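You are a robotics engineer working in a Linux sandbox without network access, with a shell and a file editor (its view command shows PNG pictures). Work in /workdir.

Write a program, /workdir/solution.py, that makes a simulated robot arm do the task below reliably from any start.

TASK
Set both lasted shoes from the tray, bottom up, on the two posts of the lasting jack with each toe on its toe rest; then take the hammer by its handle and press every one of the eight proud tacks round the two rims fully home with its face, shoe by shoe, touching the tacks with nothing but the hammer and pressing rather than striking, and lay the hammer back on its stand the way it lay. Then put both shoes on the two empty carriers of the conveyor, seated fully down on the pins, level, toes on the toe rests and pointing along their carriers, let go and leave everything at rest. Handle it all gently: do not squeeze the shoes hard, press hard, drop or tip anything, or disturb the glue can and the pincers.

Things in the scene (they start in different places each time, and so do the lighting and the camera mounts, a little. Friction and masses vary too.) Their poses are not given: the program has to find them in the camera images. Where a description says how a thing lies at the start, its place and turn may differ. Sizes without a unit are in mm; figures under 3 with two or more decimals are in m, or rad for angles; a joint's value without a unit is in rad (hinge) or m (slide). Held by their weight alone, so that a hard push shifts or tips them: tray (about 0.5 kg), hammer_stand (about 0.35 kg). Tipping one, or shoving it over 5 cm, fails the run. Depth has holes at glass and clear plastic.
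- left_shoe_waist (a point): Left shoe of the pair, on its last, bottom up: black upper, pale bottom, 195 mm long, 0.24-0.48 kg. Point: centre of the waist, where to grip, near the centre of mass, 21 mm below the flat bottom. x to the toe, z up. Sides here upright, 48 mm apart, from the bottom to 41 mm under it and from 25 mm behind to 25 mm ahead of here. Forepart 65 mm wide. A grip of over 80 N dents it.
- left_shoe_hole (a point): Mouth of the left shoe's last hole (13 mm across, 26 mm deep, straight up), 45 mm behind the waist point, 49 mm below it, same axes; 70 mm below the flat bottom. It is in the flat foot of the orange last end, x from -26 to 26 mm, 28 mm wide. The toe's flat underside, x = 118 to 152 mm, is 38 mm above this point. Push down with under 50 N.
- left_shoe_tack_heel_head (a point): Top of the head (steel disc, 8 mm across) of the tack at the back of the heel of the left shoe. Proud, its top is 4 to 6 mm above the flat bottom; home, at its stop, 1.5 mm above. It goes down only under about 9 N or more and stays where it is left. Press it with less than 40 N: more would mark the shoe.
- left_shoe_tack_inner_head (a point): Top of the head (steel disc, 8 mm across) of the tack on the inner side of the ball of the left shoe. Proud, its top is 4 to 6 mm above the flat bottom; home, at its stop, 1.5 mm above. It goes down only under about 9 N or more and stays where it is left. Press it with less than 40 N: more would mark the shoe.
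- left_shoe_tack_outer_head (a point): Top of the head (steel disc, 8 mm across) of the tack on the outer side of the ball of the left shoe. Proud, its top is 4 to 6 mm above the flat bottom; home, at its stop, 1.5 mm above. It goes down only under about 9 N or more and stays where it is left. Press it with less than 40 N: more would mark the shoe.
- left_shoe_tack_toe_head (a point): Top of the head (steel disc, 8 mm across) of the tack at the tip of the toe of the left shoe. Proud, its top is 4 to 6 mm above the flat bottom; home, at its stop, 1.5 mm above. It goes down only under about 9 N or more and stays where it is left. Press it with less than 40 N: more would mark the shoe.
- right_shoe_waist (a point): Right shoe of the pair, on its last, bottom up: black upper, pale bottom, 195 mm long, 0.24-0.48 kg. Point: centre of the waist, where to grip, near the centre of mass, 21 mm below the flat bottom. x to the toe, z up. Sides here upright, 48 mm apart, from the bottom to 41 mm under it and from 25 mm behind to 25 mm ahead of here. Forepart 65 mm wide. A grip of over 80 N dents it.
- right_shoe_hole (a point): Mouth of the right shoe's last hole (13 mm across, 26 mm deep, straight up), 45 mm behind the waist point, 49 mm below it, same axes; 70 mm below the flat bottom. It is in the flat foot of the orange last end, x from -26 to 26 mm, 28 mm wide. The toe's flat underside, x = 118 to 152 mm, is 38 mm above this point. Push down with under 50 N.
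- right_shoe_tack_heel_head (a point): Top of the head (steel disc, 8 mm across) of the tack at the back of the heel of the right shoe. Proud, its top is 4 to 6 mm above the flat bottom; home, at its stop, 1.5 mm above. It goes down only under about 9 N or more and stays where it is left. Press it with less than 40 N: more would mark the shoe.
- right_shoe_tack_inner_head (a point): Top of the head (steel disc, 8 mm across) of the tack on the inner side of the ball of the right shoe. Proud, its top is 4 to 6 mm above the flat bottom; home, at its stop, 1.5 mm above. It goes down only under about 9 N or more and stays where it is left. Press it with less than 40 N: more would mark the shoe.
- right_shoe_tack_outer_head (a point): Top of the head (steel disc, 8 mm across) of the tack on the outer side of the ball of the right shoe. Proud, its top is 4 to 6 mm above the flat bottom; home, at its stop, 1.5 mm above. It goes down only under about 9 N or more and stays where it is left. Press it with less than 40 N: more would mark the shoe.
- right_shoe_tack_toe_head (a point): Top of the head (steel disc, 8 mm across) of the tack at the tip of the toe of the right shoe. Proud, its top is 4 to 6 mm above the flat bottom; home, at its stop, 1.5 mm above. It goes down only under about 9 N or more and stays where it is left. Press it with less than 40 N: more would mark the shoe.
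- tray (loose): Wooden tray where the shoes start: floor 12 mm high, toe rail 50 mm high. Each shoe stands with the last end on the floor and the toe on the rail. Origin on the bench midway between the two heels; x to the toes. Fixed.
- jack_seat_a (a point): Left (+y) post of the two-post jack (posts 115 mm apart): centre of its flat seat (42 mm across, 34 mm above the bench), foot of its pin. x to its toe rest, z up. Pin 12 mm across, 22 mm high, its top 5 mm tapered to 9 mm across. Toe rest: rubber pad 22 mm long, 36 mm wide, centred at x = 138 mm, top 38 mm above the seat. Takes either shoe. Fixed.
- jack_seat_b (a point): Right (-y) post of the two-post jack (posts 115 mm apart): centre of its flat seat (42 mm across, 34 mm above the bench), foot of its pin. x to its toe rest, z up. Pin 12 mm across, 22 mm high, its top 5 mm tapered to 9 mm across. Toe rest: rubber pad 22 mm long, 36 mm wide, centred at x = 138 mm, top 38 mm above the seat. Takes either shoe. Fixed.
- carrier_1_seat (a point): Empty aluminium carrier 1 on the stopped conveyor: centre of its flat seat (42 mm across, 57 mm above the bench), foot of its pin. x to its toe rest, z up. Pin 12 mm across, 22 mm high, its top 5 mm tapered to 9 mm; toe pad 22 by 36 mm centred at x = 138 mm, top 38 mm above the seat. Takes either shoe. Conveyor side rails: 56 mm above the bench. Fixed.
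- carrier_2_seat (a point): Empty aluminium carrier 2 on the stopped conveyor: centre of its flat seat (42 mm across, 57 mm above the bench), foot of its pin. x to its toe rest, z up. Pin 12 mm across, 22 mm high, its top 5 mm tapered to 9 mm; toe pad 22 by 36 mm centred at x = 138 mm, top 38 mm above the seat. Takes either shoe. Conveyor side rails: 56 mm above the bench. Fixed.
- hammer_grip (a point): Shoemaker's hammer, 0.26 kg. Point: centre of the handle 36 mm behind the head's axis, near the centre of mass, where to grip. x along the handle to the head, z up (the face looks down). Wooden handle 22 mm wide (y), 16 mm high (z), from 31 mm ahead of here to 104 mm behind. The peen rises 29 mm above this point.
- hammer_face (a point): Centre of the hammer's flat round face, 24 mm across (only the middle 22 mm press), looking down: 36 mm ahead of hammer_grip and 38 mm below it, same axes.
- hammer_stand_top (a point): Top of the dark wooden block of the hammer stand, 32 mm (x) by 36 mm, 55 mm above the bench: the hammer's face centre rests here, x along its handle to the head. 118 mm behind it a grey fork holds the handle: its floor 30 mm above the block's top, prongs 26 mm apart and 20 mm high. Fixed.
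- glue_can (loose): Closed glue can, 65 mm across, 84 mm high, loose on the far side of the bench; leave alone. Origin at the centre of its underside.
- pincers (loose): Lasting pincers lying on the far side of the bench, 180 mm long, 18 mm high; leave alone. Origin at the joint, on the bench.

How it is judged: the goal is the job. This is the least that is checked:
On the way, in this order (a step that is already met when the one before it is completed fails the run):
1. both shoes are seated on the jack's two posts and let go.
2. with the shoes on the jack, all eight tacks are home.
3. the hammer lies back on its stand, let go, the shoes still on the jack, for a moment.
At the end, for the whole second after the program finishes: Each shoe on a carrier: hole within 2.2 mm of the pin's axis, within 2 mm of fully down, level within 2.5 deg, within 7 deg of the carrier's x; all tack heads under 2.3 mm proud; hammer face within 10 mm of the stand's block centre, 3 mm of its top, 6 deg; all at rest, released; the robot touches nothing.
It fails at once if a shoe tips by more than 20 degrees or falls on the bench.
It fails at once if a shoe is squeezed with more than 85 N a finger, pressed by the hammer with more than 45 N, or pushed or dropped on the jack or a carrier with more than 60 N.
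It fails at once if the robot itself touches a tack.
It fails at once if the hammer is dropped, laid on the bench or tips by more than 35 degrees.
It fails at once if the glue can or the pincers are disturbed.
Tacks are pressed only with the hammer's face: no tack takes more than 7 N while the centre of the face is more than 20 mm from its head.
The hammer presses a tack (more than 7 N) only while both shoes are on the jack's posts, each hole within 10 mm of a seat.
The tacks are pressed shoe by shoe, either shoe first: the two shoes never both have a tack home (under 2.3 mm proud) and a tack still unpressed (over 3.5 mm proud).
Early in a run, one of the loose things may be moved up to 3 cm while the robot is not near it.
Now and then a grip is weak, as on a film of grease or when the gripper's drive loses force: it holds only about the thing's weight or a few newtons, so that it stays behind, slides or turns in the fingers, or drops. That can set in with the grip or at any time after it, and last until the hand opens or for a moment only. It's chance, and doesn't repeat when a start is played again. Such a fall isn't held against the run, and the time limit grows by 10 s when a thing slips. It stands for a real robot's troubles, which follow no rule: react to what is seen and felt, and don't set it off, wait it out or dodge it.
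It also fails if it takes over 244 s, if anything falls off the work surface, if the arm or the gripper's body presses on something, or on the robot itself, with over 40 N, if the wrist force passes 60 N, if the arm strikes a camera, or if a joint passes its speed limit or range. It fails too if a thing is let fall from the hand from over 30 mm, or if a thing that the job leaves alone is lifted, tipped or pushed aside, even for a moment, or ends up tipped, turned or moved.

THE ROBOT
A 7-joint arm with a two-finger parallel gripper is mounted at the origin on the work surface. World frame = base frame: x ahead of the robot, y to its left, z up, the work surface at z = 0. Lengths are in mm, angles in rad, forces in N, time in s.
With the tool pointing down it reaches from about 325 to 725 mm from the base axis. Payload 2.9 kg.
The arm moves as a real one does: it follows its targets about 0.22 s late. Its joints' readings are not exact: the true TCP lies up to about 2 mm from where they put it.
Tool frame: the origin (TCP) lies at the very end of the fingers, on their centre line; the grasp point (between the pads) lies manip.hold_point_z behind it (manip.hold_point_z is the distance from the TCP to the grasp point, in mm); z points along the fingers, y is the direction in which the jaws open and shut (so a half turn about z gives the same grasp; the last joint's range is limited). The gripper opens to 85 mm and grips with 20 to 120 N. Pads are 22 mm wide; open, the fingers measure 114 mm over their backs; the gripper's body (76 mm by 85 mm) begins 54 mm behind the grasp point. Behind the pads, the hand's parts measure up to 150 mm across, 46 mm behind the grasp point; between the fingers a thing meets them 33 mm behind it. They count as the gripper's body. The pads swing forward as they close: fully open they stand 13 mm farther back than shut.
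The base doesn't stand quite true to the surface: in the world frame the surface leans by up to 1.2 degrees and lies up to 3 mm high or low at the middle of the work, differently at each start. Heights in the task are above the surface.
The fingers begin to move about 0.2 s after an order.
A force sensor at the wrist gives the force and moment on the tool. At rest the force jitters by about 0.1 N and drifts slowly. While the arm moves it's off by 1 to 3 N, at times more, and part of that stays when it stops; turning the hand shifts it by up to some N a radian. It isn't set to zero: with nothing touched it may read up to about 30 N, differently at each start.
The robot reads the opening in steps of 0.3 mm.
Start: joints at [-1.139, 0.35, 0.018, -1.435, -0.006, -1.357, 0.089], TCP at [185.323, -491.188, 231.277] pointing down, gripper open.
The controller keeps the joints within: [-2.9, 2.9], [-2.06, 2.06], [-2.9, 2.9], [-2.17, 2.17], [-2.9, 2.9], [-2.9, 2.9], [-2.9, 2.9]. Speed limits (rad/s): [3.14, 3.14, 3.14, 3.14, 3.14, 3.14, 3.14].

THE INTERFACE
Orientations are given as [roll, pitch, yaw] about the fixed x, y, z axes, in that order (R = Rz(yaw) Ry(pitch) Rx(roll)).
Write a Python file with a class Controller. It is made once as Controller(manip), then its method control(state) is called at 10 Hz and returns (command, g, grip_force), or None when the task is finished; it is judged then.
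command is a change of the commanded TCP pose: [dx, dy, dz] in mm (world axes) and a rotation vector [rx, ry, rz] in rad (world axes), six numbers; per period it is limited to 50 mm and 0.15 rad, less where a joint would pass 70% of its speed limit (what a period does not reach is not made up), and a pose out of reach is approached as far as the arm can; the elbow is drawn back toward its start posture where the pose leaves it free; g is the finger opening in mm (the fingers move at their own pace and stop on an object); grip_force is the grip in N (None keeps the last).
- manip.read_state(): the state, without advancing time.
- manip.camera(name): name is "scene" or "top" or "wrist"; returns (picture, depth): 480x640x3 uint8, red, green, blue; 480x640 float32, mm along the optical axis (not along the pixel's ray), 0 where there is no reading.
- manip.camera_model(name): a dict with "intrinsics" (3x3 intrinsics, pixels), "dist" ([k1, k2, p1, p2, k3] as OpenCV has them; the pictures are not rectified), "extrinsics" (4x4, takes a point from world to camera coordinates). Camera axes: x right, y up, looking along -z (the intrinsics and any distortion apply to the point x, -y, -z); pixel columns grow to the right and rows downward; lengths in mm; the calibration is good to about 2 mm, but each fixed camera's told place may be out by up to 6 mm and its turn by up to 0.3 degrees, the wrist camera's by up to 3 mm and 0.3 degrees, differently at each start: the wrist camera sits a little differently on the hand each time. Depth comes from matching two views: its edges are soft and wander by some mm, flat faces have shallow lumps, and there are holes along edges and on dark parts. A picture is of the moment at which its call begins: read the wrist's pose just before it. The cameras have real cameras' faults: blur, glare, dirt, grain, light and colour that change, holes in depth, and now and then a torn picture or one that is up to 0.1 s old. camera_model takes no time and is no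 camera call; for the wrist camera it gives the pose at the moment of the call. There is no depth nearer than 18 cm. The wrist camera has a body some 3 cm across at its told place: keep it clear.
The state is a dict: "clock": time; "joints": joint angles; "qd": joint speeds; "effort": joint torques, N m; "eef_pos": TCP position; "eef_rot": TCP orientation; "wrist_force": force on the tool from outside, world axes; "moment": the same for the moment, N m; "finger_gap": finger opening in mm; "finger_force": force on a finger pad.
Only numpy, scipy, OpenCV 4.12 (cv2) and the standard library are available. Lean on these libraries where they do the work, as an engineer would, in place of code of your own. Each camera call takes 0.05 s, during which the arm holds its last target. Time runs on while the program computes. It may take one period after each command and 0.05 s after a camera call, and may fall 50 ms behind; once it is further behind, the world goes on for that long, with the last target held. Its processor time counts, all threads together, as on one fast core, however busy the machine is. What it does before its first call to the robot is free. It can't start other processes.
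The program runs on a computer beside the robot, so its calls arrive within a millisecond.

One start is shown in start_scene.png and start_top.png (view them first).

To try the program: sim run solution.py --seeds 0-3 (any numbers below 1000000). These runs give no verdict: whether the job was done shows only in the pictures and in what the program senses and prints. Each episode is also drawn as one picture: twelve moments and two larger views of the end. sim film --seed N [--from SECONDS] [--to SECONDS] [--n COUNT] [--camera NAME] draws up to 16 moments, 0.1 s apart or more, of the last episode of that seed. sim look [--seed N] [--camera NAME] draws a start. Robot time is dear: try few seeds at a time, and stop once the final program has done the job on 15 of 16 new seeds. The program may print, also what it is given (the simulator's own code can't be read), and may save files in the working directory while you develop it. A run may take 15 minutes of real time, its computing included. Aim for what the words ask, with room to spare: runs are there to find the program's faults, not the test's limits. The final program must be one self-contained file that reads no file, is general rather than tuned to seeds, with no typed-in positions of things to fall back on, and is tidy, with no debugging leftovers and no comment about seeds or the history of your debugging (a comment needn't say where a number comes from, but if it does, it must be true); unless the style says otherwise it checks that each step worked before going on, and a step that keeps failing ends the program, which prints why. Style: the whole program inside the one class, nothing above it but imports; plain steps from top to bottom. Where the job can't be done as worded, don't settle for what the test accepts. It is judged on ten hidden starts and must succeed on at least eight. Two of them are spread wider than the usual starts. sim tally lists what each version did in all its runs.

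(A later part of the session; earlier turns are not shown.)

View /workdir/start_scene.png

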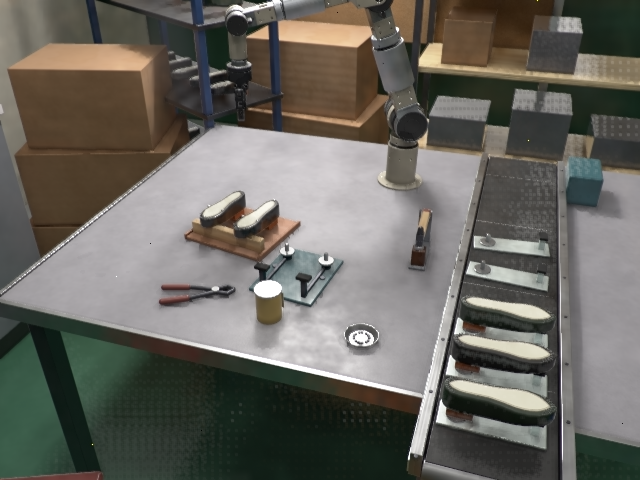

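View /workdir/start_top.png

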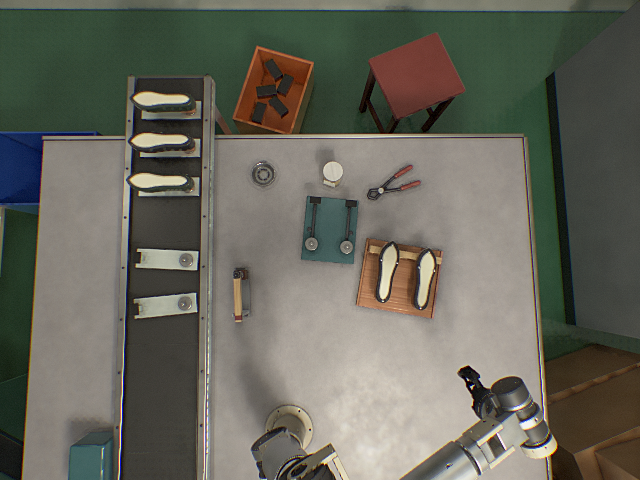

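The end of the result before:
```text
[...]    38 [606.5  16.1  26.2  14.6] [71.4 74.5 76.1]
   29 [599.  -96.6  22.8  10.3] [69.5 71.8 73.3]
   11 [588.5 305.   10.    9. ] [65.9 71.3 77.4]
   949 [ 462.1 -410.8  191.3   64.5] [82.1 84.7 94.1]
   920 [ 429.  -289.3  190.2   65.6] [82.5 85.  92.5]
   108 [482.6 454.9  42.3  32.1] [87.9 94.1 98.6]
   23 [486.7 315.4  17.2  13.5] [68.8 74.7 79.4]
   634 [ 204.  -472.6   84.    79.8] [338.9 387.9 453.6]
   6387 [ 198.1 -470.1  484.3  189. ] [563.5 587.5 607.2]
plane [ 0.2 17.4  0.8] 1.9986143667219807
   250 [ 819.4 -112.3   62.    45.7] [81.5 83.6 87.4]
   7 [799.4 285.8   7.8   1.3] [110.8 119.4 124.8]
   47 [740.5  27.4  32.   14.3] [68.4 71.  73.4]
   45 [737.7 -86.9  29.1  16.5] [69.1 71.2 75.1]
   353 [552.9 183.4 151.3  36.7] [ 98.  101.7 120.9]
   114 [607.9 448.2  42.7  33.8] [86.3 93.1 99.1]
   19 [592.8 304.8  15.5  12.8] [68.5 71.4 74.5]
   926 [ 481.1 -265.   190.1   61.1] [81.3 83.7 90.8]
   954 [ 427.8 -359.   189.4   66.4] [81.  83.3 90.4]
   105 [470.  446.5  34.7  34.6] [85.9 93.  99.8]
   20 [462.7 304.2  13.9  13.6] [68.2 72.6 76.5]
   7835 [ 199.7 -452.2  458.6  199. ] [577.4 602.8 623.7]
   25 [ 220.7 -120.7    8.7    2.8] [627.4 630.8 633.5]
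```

```bash
cd /workdir; cat > p1.py <<'E'
import numpy as np, pickle, time, cv2
from scipy import ndimage as ni
from scipy.spatial.transform import Rotation as Ro
class Controller:
    def __init__(s, m):
        s.m=m; s.g=85; s.f=40; s.log=[]; s.pics=[]; s.gen=s.job()
    def control(s, st):
        s.st=st; s.p=np.array(st['eef_pos']); s.R=Ro.from_euler('xyz',st['eef_rot'])
        c=next(s.gen,None)
        if c is None:
            pickle.dump((s.log,s.pics,s.found),open('/workdir/d/w_%d.pkl'%(s.found['jack'][0]),'wb')); return None
        s.log.append((st,s.cp.copy(),s.cR.as_rotvec()))
        return c,s.g,s.f
    def step(s,p,R):
        c=np.r_[p-s.cp,(R*s.cR.inv()).as_rotvec()]; s.cp=p.copy(); s.cR=R; return c
    def wait(s,n):
        for _ in range(n): yield np.zeros(6)
    def move(s,p,yaw,v=250):
        p=np.array(p,float);R=Ro.from_euler('xyz',[np.pi,0,yaw]);p0,R0=s.cp,s.cR;w=(R*R0.inv()).as_rotvec()
        n=int(max(np.linalg.norm(p-p0)/v*15,np.linalg.norm(w)/1.2*15,np.sqrt(np.linalg.norm(p-p0)*6/800)*10))+1
        for i in range(1,n+1):
            t=i/n;t=t*t*(3-2*t); yield s.step(p0+(p-p0)*t,Ro.from_rotvec(w*t)*R0)
        yield from s.wait(8)
    def snap(s,name):
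        st=s.m.read_state();cm=s.m.camera_model('wrist');im,de=s.m.camera('wrist');s.pics.append((name,st,cm,im,de))
        print(name,np.round(s.p-s.cp,2),np.round((s.R*s.cR.inv()).as_rotvec()*1000,1),np.round(st['joints'],2),np.round(st['wrist_force'],1))
    def job(s):
        s.cp=np.array([185.323, -491.188, 231.277]);s.cR=s.R
        cm=s.m.camera_model('top');im,de=s.m.camera('top')
        v,u=np.mgrid[:480,:640];n=cv2.undistortPoints(np.stack([u,v],-1).reshape(-1,1,2).astype('f'),cm['intrinsics'],cm['dist']).reshape(480,640,2)
        P=(np.stack([n[...,0]*de,-n[...,1]*de,-de,de*0+1],-1)@np.linalg.inv(cm['extrinsics']).T)[...,:3]
        r=np.hypot(P[...,0],P[...,1]);ok=(de>0)&(r>250)&(r<900)&(P[...,0]>100)
        Q=P[ok&(abs(P[...,2])<25)];A=np.c_[Q[:,:2],np.ones(len(Q))];k=np.ones(len(Q),bool)
        for t in (8,5,4,4):
            c=np.linalg.lstsq(A[k],Q[k,2],rcond=None)[0];k=abs(A@c-Q[:,2])<t
        h=P[...,2]-P[...,:2]@c[:2]-c[2]
        L,N=ni.label(ok&(h>63));F=dict(sh=[],jp=[],cp=[],pin=[],plane=c)
        for i in range(1,N+1):
            m=L==i
            if m.sum()<6: continue
            q=P[m][:,:2];ce=q.mean(0);a=np.linalg.svd(q-ce,full_matrices=False)[2][0];a=a*np.sign(a[0]);t=np.percentile(h[m],80);l=np.ptp(q@a)
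            o=np.r_[ce,np.arctan2(a[1],a[0])]
            if l>170 and 78<t<90:F['sh'].append(o)
            elif 130<l<170 and 95<t<108:F['ham']=o
            elif l<45 and ce[1]<200 and t<80:F['jp'].append(ce)
            elif l<60 and ce[1]>250 and t>88:F['cp'].append(ce)
            elif l<30 and ce[1]>250:F['pin'].append(ce)
        a,b=sorted(F['jp'],key=lambda x:x[1]);d=(b-a)/np.linalg.norm(b-a);x=np.array([d[1],-d[0]])
        F['jack']=np.r_[(a+b)/2-138*x,np.arctan2(x[1],x[0])];s.found=F;print(F)
        def view(o,dx,z,dyaw=0,name=''):
            y=o[2]+dyaw
            yield from s.move([o[0]+dx*np.cos(y),o[1]+dx*np.sin(y),z],y); s.snap(name)
        for o in F['sh']:
            yield from view(o,0,170,0,'shoe'); yield from view(o,-15,105,0,'shoe')
        o=F['jack']
        yield from view(o,30,170,0,'jack');yield from view(o,0,105,0,'jack')
        yield from view(o,0,105,1.5,'jack');yield from view(o,0,105,0,'jack');yield from view(o,0,105,-1.5,'jack')
        yield from view(o,0,170,0,'jack')
        yield from view(F['ham'],0,190,0,'ham');yield from view(F['ham'],25,145,0,'ham')
        for p in F['pin']:
            q=min(F['cp'],key=lambda c:np.linalg.norm(c-p));o=np.r_[p,np.arctan2(*(q-p)[::-1])]
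            yield from view(o,45,190,0,'car');yield from view(o,45,125,0,'car')
E
sim run p1.py --seeds 0-3; ls d pics
cat > v2.py <<'E'
import pickle,glob,cv2,numpy as np
for k,f in enumerate(sorted(glob.glob('d/w_*.pkl'))):
    log,pics,F=pickle.load(open(f,'rb'))
    ims=[pics[i][3][...,::-1] for i in (0,1,4,5,10,11,12,13,15)]
    cv2.imwrite('w%d.png'%k,np.vstack([np.hstack(ims[i:i+3]) for i in (0,3,6)]))
E
python3 v2.py
```

View /workdir/w0.png

View /workdir/w2.png

```text
seed 0: ran (37.0 s, 0.05 s of it while the program computed)
  peaks (forces smoothed over 0.04 s; joint_speed as a share of its limit): {'wrist_N': 1.2, 'joint_speed': 0.35}
  printed:
    {'sh': [array([ 4.74039809e+02, -4.32767127e+02,  1.11071216e-01]), array([ 4.50901209e+02, -3.22999997e+02,  4.59565680e-02])], 'jp': [array([ 769.06835626, -187.93678793]), array([764.14893441, -73.09074209])], 'cp': [array([581.95746168, 456.14127256]), array([427.51548482, 455.70278561])], 'pin': [array([581.80268827, 320.11819582]), array([438.74595062, 320.69562198])], 'plane': array([-6.01525001e-04,  1.25209258e-02,  5.95743668e+00]), 'ham': array([ 5.01898543e+02,  1.67098486e+02, -4.45953982e-02]), 'jack': array([ 6.28735075e+02, -1.36419569e+02,  4.28087564e-02])}
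    shoe [-0.77 -0.76  0.06] [-7.7  0.3 -6.6] [-0.82  0.62  0.26 -1.18 -0.16 -1.36 -0.67] [  6.5  13.6 -23.8]
    shoe [-0.81  0.75 -0.87] [-5.   1.3 -5.4] [-0.78  0.66  0.16 -1.29 -0.11 -1.2  -0.72] [  6.3  13.9 -23.8]
    shoe [-0.56  0.17 -0.28] [-6.1  0.6 -6.4] [-0.6   0.44  0.08 -1.46 -0.04 -1.23 -0.55] [  6.2  13.6 -23.7]
    shoe [-0.16  0.14 -0.11] [-6.4  0.1 -5.6] [-0.58  0.49  0.04 -1.58 -0.03 -1.07 -0.58] [  6.6  13.9 -23.5]
    jack [ 0.13 -0.25  0.09] [-8.  -0.3 -5.4] [-0.21  0.72  0.16 -1.   -0.11 -1.42 -0.11] [  6.6  13.8 -23.2]
    jack [ 0.02 -0.01  0.1 ] [-6.6 -0.4 -5.7] [-0.2   0.7   0.1  -1.22 -0.08 -1.22 -0.13] [  6.6  13.8 -23.5]
    jack [ 0.16 -0.29  2.61] [ -1.8 -10.   -5.4] [-0.3   0.67  0.27 -1.27 -0.18 -1.21 -1.57] [  6.5  12.6 -23.4]
    jack [ 0.4   0.07 -2.13] [-5.9  1.9 -6.5] [-0.13  0.73 -0.03 -1.19  0.01 -1.23 -0.19] [  6.   13.7 -23.8]
    jack [ 0.36  0.03 -2.74] [-0.4 10.1 -5.4] [-0.08  0.76 -0.12 -1.15  0.09 -1.25  1.27] [  7.4  13.9 -24. ]
    jack [ 0.13 -0.23  1.66] [-7.8 -2.8 -4.9] [-0.25  0.64  0.2  -1.15 -0.13 -1.36 -0.1 ] [  6.2  13.8 -23.4]
    ham [-1.14 -0.61  0.12] [-6.7  0.  -6.2] [ 0.33  0.37  0.11 -1.52 -0.05 -1.26  0.49] [  6.3  13.6 -22.9]
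    ham [ 0.21 -0.55  0.09] [-7.1  0.  -6.1] [ 0.34  0.47  0.07 -1.5  -0.04 -1.18  0.47] [  6.3  13.8 -23.4]
    car [ 0.12 -0.21  0.01] [-0.5 -6.8 -5.4] [ 0.47  0.73  0.33 -0.94 -0.23 -1.49 -0.83] [  6.8  12.5 -23.2]
    car [-1.16 -0.53 -1.17] [-1.9 -4.1 -5. ] [ 0.51  0.77  0.23 -1.04 -0.17 -1.34 -0.85] [  6.7  12.8 -23. ]
    car [-0.38 -0.51 -0.28] [-0.3 -5.8 -5.9] [ 0.69  0.45  0.12 -1.4  -0.06 -1.29 -0.83] [  6.7  12.7 -23.5]
    car [-0.29 -0.27 -0.25] [-0.1 -6.  -5.6] [ 0.73  0.51  0.08 -1.48 -0.05 -1.14 -0.84] [  6.5  12.5 -23.4]
seed 1: ran (36.75 s)
  peaks (forces smoothed over 0.04 s; joint_speed as a share of its limit): {'wrist_N': 1.25, 'joint_speed': 0.36}
  printed:
    {'sh': [array([ 5.80901665e+02, -2.95269115e+02,  4.42901259e-01]), array([ 518.02202385, -190.97663583,    0.51874514])], 'jp': [array([652.75430679,  90.23559155]), array([641.41495963, -21.76349895])], 'cp': [array([580.97510456, 462.33466012]), array([488.43303824, 466.90926578])], 'pin': [array([587.86343841, 325.47170063]), array([482.74974152, 331.81868732])], 'plane': array([-1.78111273e-02,  4.10710276e-03,  7.50463048e+00]), 'ham': array([ 4.46205704e+02,  1.96543472e+02, -6.00675672e-03]), 'jack': array([ 5.09786530e+02,  4.81367919e+01, -1.00901167e-01])}
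    shoe [-2.4  -4.48  0.02] [ 2.9 -9.2 -5.8] [-0.58  0.64  0.3  -1.14 -0.18 -1.37 -0.74] [  2.  -13.1  -6. ]
    shoe [-0.2   2.41 -1.18] [ 6.2 -7.7  4.5] [-0.53  0.68  0.19 -1.26 -0.12 -1.21 -0.79] [  2.2 -12.4  -5.5]
    shoe [-0.97 -0.21 -0.31] [ 4.9 -8.5  0.2] [-0.36  0.43  0.11 -1.48 -0.04 -1.23 -0.76] [  2.3 -12.4  -5.5]
    shoe [-0.34  0.22 -0.25] [ 4.9 -8.9  1.4] [-0.34  0.48  0.05 -1.59 -0.02 -1.06 -0.8 ] [  1.9 -12.5  -5.8]
    jack [-0.14 -0.34 -0.14] [ -2.2 -10.4  -0.6] [ 0.16  0.42  0.01 -1.5  -0.01 -1.21  0.27] [  2.5 -12.8  -5.6]
    jack [ 0.05 -0.04  0.06] [ -1.9 -10.7   0.7] [ 0.19  0.43 -0.01 -1.68  0.   -1.03  0.28] [  2.4 -12.5  -5.2]
    jack [-0.09 -0.16  0.55] [10.  -3.7  2.2] [ 0.06  0.4   0.15 -1.7  -0.06 -1.03 -1.17] [  1.7 -12.5  -6. ]
    jack [ 0.39  0.2  -1.06] [-2.1 -8.1  0.3] [ 0.28  0.46 -0.13 -1.65  0.07 -1.03  0.23] [  2.7 -13.   -5.6]
    jack [1.19 0.33 0.03] [-11.1   1.1   1.6] [ 0.37  0.5  -0.25 -1.61  0.12 -1.06  1.69] [  2.1 -13.6  -6.1]
    jack [ 0.2  -0.33  1.24] [ -2.6 -13.2   2.4] [ 0.14  0.35  0.06 -1.6  -0.03 -1.18  0.3 ] [  2.5 -13.   -5.5]
    ham [-0.14 -0.67  1.13] [ -1.4 -13.2   1.3] [ 0.45  0.27  0.08 -1.65 -0.03 -1.21  0.54] [  2.5 -12.5  -5.3]
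    ham [ 0.12 -0.28  0.04] [ -0.7 -10.8   0.6] [ 0.46  0.37  0.03 -1.64 -0.02 -1.12  0.5 ] [  2.1 -12.9  -5.6]
    car [ 0.14 -0.16  0.02] [10.4 -0.6  1.1] [ 0.47  0.75  0.33 -0.9  -0.22 -1.51 -0.89] [  1.8 -12.3  -5.7]
    car [-1.05 -0.42 -1.05] [9.1 2.1 1.9] [ 0.51  0.79  0.23 -1.01 -0.16 -1.36 -0.91] [  1.6 -12.4  -5.5]
    car [-0.18 -0.29 -0.28] [10.2 -0.7  0.5] [ 0.65  0.56  0.13 -1.23 -0.06 -1.35 -0.75] [  2.  -12.6  -5.6]
    car [-0.1  -0.08 -0.06] [10.5 -1.   1.2] [ 0.67  0.61  0.1  -1.32 -0.05 -1.21 -0.76] [  1.7 -12.4  -5.4]
seed 2: ran (37.1 s, 0.05 s of it while the program computed)
  peaks (forces smoothed over 0.04 s; joint_speed as a share of its limit): {'wrist_N': 1.11, 'joint_speed': 0.35}
  printed:
    {'sh': [array([ 463.93406865, -300.25932783,   -0.59935046]), array([ 395.18526939, -395.46492464,   -0.68854745])], 'jp': [array([ 763.60373896, -168.92848748]), array([749.29878413, -57.95100534])], 'cp': [array([613.26652272, 451.00343155]), array([447.9816606 , 447.53729782])], 'pin': [array([609.34124848, 315.63213167]), array([455.13053602, 308.51385345])], 'plane': array([0.00631799, 0.01419903, 0.79488985]), 'ham': array([ 6.38378711e+02,  6.64677626e+01, -2.64388345e-02]), 'jack': array([ 6.19583613e+02, -1.31081934e+02,  1.28192756e-01])}
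    shoe [-0.06 -0.2   0.06] [-5.2 -4.5 -6.7] [-0.61  0.42  0.16 -1.49 -0.07 -1.23  0.17] [ -0.5  -5.3 -20. ]
    shoe [-0.71  0.4  -0.54] [-3.8 -3.3 -6.8] [-0.55  0.47  0.08 -1.61 -0.04 -1.06  0.15] [ -0.2  -5.3 -19.8]
    shoe [0.97 1.23 0.21] [-4.8 -4.7 -4.9] [-0.72  0.46  0.02 -1.44 -0.01 -1.24 -0.  ] [ -1.2  -5.9 -20.4]
    shoe [0.05 0.   0.04] [-5.  -4.3 -6.8] [-0.71  0.49  0.01 -1.57 -0.01 -1.07 -0.01] [ -0.8  -5.2 -20.1]
    jack [-0.02 -0.2   0.03] [-0.9 -6.5 -6.8] [-0.25  0.68  0.23 -1.08 -0.15 -1.39 -0.16] [ -0.5  -5.2 -20. ]
    jack [-0.32  0.07  0.26] [-0.4 -6.5 -6.8] [-0.22  0.66  0.14 -1.28 -0.09 -1.2  -0.2 ] [ -0.6  -5.  -20.1]
    jack [-0.02 -0.24  1.52] [ 5.4 -2.7 -6.6] [-0.31  0.65  0.28 -1.31 -0.17 -1.21 -1.65] [ -1.   -4.8 -19.8]
    jack [ 0.29  0.09 -2.29] [ 0.4 -3.7 -7.8] [-0.12  0.7  -0.03 -1.24  0.02 -1.2  -0.27] [ -0.9  -4.6 -20.6]
    jack [ 0.31  0.07 -2.31] [-6.2  3.8 -6.6] [-0.06  0.73 -0.14 -1.2   0.09 -1.22  1.19] [ -1.   -4.7 -20.6]
    jack [ 0.13 -0.25  1.7 ] [-1.5 -9.2 -6.1] [-0.25  0.61  0.19 -1.2  -0.11 -1.34 -0.19] [ -0.7  -5.2 -19.9]
    ham [ 0.27 -1.19  0.17] [-4.5 -7.1 -7.5] [ 0.09  0.63  0.15 -1.11 -0.1  -1.4   0.26] [ -0.7  -5.4 -20. ]
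    ham [ 0.26 -1.57  0.17] [-3.3 -6.9 -7.9] [ 0.09  0.72  0.14 -1.08 -0.1  -1.34  0.25] [ -0.8  -4.8 -20. ]
    car [ 0.15 -0.21  0.03] [ 6.1 -1.6 -6.9] [ 0.44  0.8   0.36 -0.81 -0.26 -1.55 -0.83] [ -0.9  -5.  -20.2]
    car [-1.14 -0.42 -1.21] [ 4.6  1.3 -6.2] [ 0.48  0.84  0.25 -0.92 -0.19 -1.4  -0.85] [ -1.2  -4.9 -20.2]
    car [-0.31 -0.36 -0.26] [ 5.9 -0.3 -7.1] [ 0.65  0.47  0.13 -1.37 -0.06 -1.3  -0.83] [ -0.8  -5.2 -20.2]
    car [-0.28 -0.24 -0.24] [ 6.  -0.2 -6.9] [ 0.68  0.53  0.08 -1.46 -0.04 -1.15 -0.85] [ -0.8  -5.1 -20.1]
seed 3: ran (37.4 s, 0.05 s of it while the program computed)
  peaks (forces smoothed over 0.04 s; joint_speed as a share of its limit): {'wrist_N': 1.74, 'joint_speed': 0.36}
  printed:
    {'sh': [array([ 4.58268024e+02, -3.22447787e+02, -2.77978530e-01]), array([ 4.29545019e+02, -4.41014285e+02, -3.93123264e-01])], 'jp': [array([680.87069875, -45.7471913 ]), array([ 675.48794553, -160.36739957])], 'cp': [array([590.36508799, 454.96870957]), array([432.88790958, 445.53742999])], 'pin': [array([587.9483527 , 315.37895457]), array([430.83069039, 307.84041636])], 'plane': array([ 1.91521431e-02,  2.62681198e-03, -1.08691866e+01]), 'ham': array([ 6.01671529e+02,  1.60586755e+02, -6.07964403e-02]), 'jack': array([ 5.40331243e+02, -9.65837233e+01, -4.69271649e-02])}
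    shoe [-0.08 -0.18  0.04] [-4.  -9.7 -6. ] [-0.67  0.44  0.19 -1.47 -0.08 -1.23 -0.19] [ 6.6 -0.3  1. ]
    shoe [-0.87  0.55 -0.69] [-2.4 -8.2 -6.2] [-0.61  0.48  0.1  -1.59 -0.05 -1.06 -0.22] [ 6.3 -0.2  1.2]
    shoe [1.45 1.34 0.03] [ -4.5 -10.1  -3.3] [-0.77  0.58  0.08 -1.24 -0.04 -1.31 -0.3 ] [ 6.3 -0.1  1. ]
    shoe [ 0.03 -0.01  0.05] [-4.6 -9.5 -6.2] [-0.77  0.61  0.06 -1.38 -0.03 -1.14 -0.31] [ 6.6 -0.4  1. ]
    jack [-0.   -0.23  0.03] [ -1.8 -10.5  -6.2] [-0.19  0.48  0.14 -1.4  -0.07 -1.25  0.01] [ 6.4 -0.5  0.7]
    jack [-0.35  0.05 -0.23] [-1.  -9.8 -6.3] [-0.14  0.49  0.06 -1.58 -0.03 -1.07 -0.02] [ 6.6 -0.1  0.7]
    jack [-0.14 -0.06  0.49] [ 9.9 -2.5 -5.6] [-0.25  0.47  0.21 -1.6  -0.1  -1.08 -1.47] [ 7.  -0.5  1. ]
    jack [ 0.74  0.06 -0.94] [-0.8 -9.6 -7.2] [-0.03  0.53 -0.1  -1.53  0.06 -1.07 -0.09] [ 6.7 -0.2  0.9]
    jack [ 0.96 -0.01 -0.28] [-10.8   1.2  -5.9] [ 0.06  0.56 -0.22 -1.5   0.12 -1.1   1.37] [ 7.1 -0.2  1. ]
    jack [ 0.13 -0.32  1.48] [ -2.3 -13.1  -5.3] [-0.17  0.42  0.1  -1.49 -0.05 -1.22 -0.01] [6.4 0.1 1.3]
    ham [ 0.35 -0.87  0.09] [ -2.6 -11.2  -7.1] [ 0.24  0.58  0.15 -1.2  -0.09 -1.36  0.46] [ 6.6 -0.1  1.1]
    ham [ 0.54 -1.43  0.23] [ -4.  -11.7  -6.3] [ 0.25  0.66  0.13 -1.17 -0.09 -1.3   0.44] [ 6.6 -0.4  0.9]
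    car [ 0.46 -0.79 -0.01] [10.2 -0.9 -7.2] [ 0.45  0.74  0.35 -0.92 -0.22 -1.5  -0.82] [ 6.5 -0.3  1.2]
    car [-2.67  2.24 -1.3 ] [11.   3.2 -1.5] [ 0.5   0.78  0.24 -1.02 -0.16 -1.35 -0.85] [ 6.4 -0.6  1.2]
    car [-0.77  0.42 -0.31] [10.5 -0.1 -5.2] [ 0.68  0.43  0.11 -1.43 -0.04 -1.28 -0.75] [ 6.4 -0.3  1.1]
    car [-0.25 -0.2  -0.2 ] [10.1 -0.3 -6.2] [ 0.71  0.49  0.07 -1.52 -0.03 -1.13 -0.77] [ 6.7 -0.6  1. ]
seed 0 drawn, picture: /workdir/pics/film_10_0.png
seed 1 drawn, picture: /workdir/pics/film_10_1.png
seed 2 drawn, picture: /workdir/pics/film_10_2.png
seed 3 drawn, picture: /workdir/pics/film_10_3.png
4 run
d:
s_1799219490258.pkl
s_1799219490268.pkl
s_1799219490281.pkl
s_1799219490294.pkl
s_1799219494343.pkl
s_1799219494475.pkl
w_509.pkl
w_540.pkl
w_619.pkl
w_628.pkl

pics:
film_10_0.png
film_10_1.png
film_10_2.png
film_10_3.png
```

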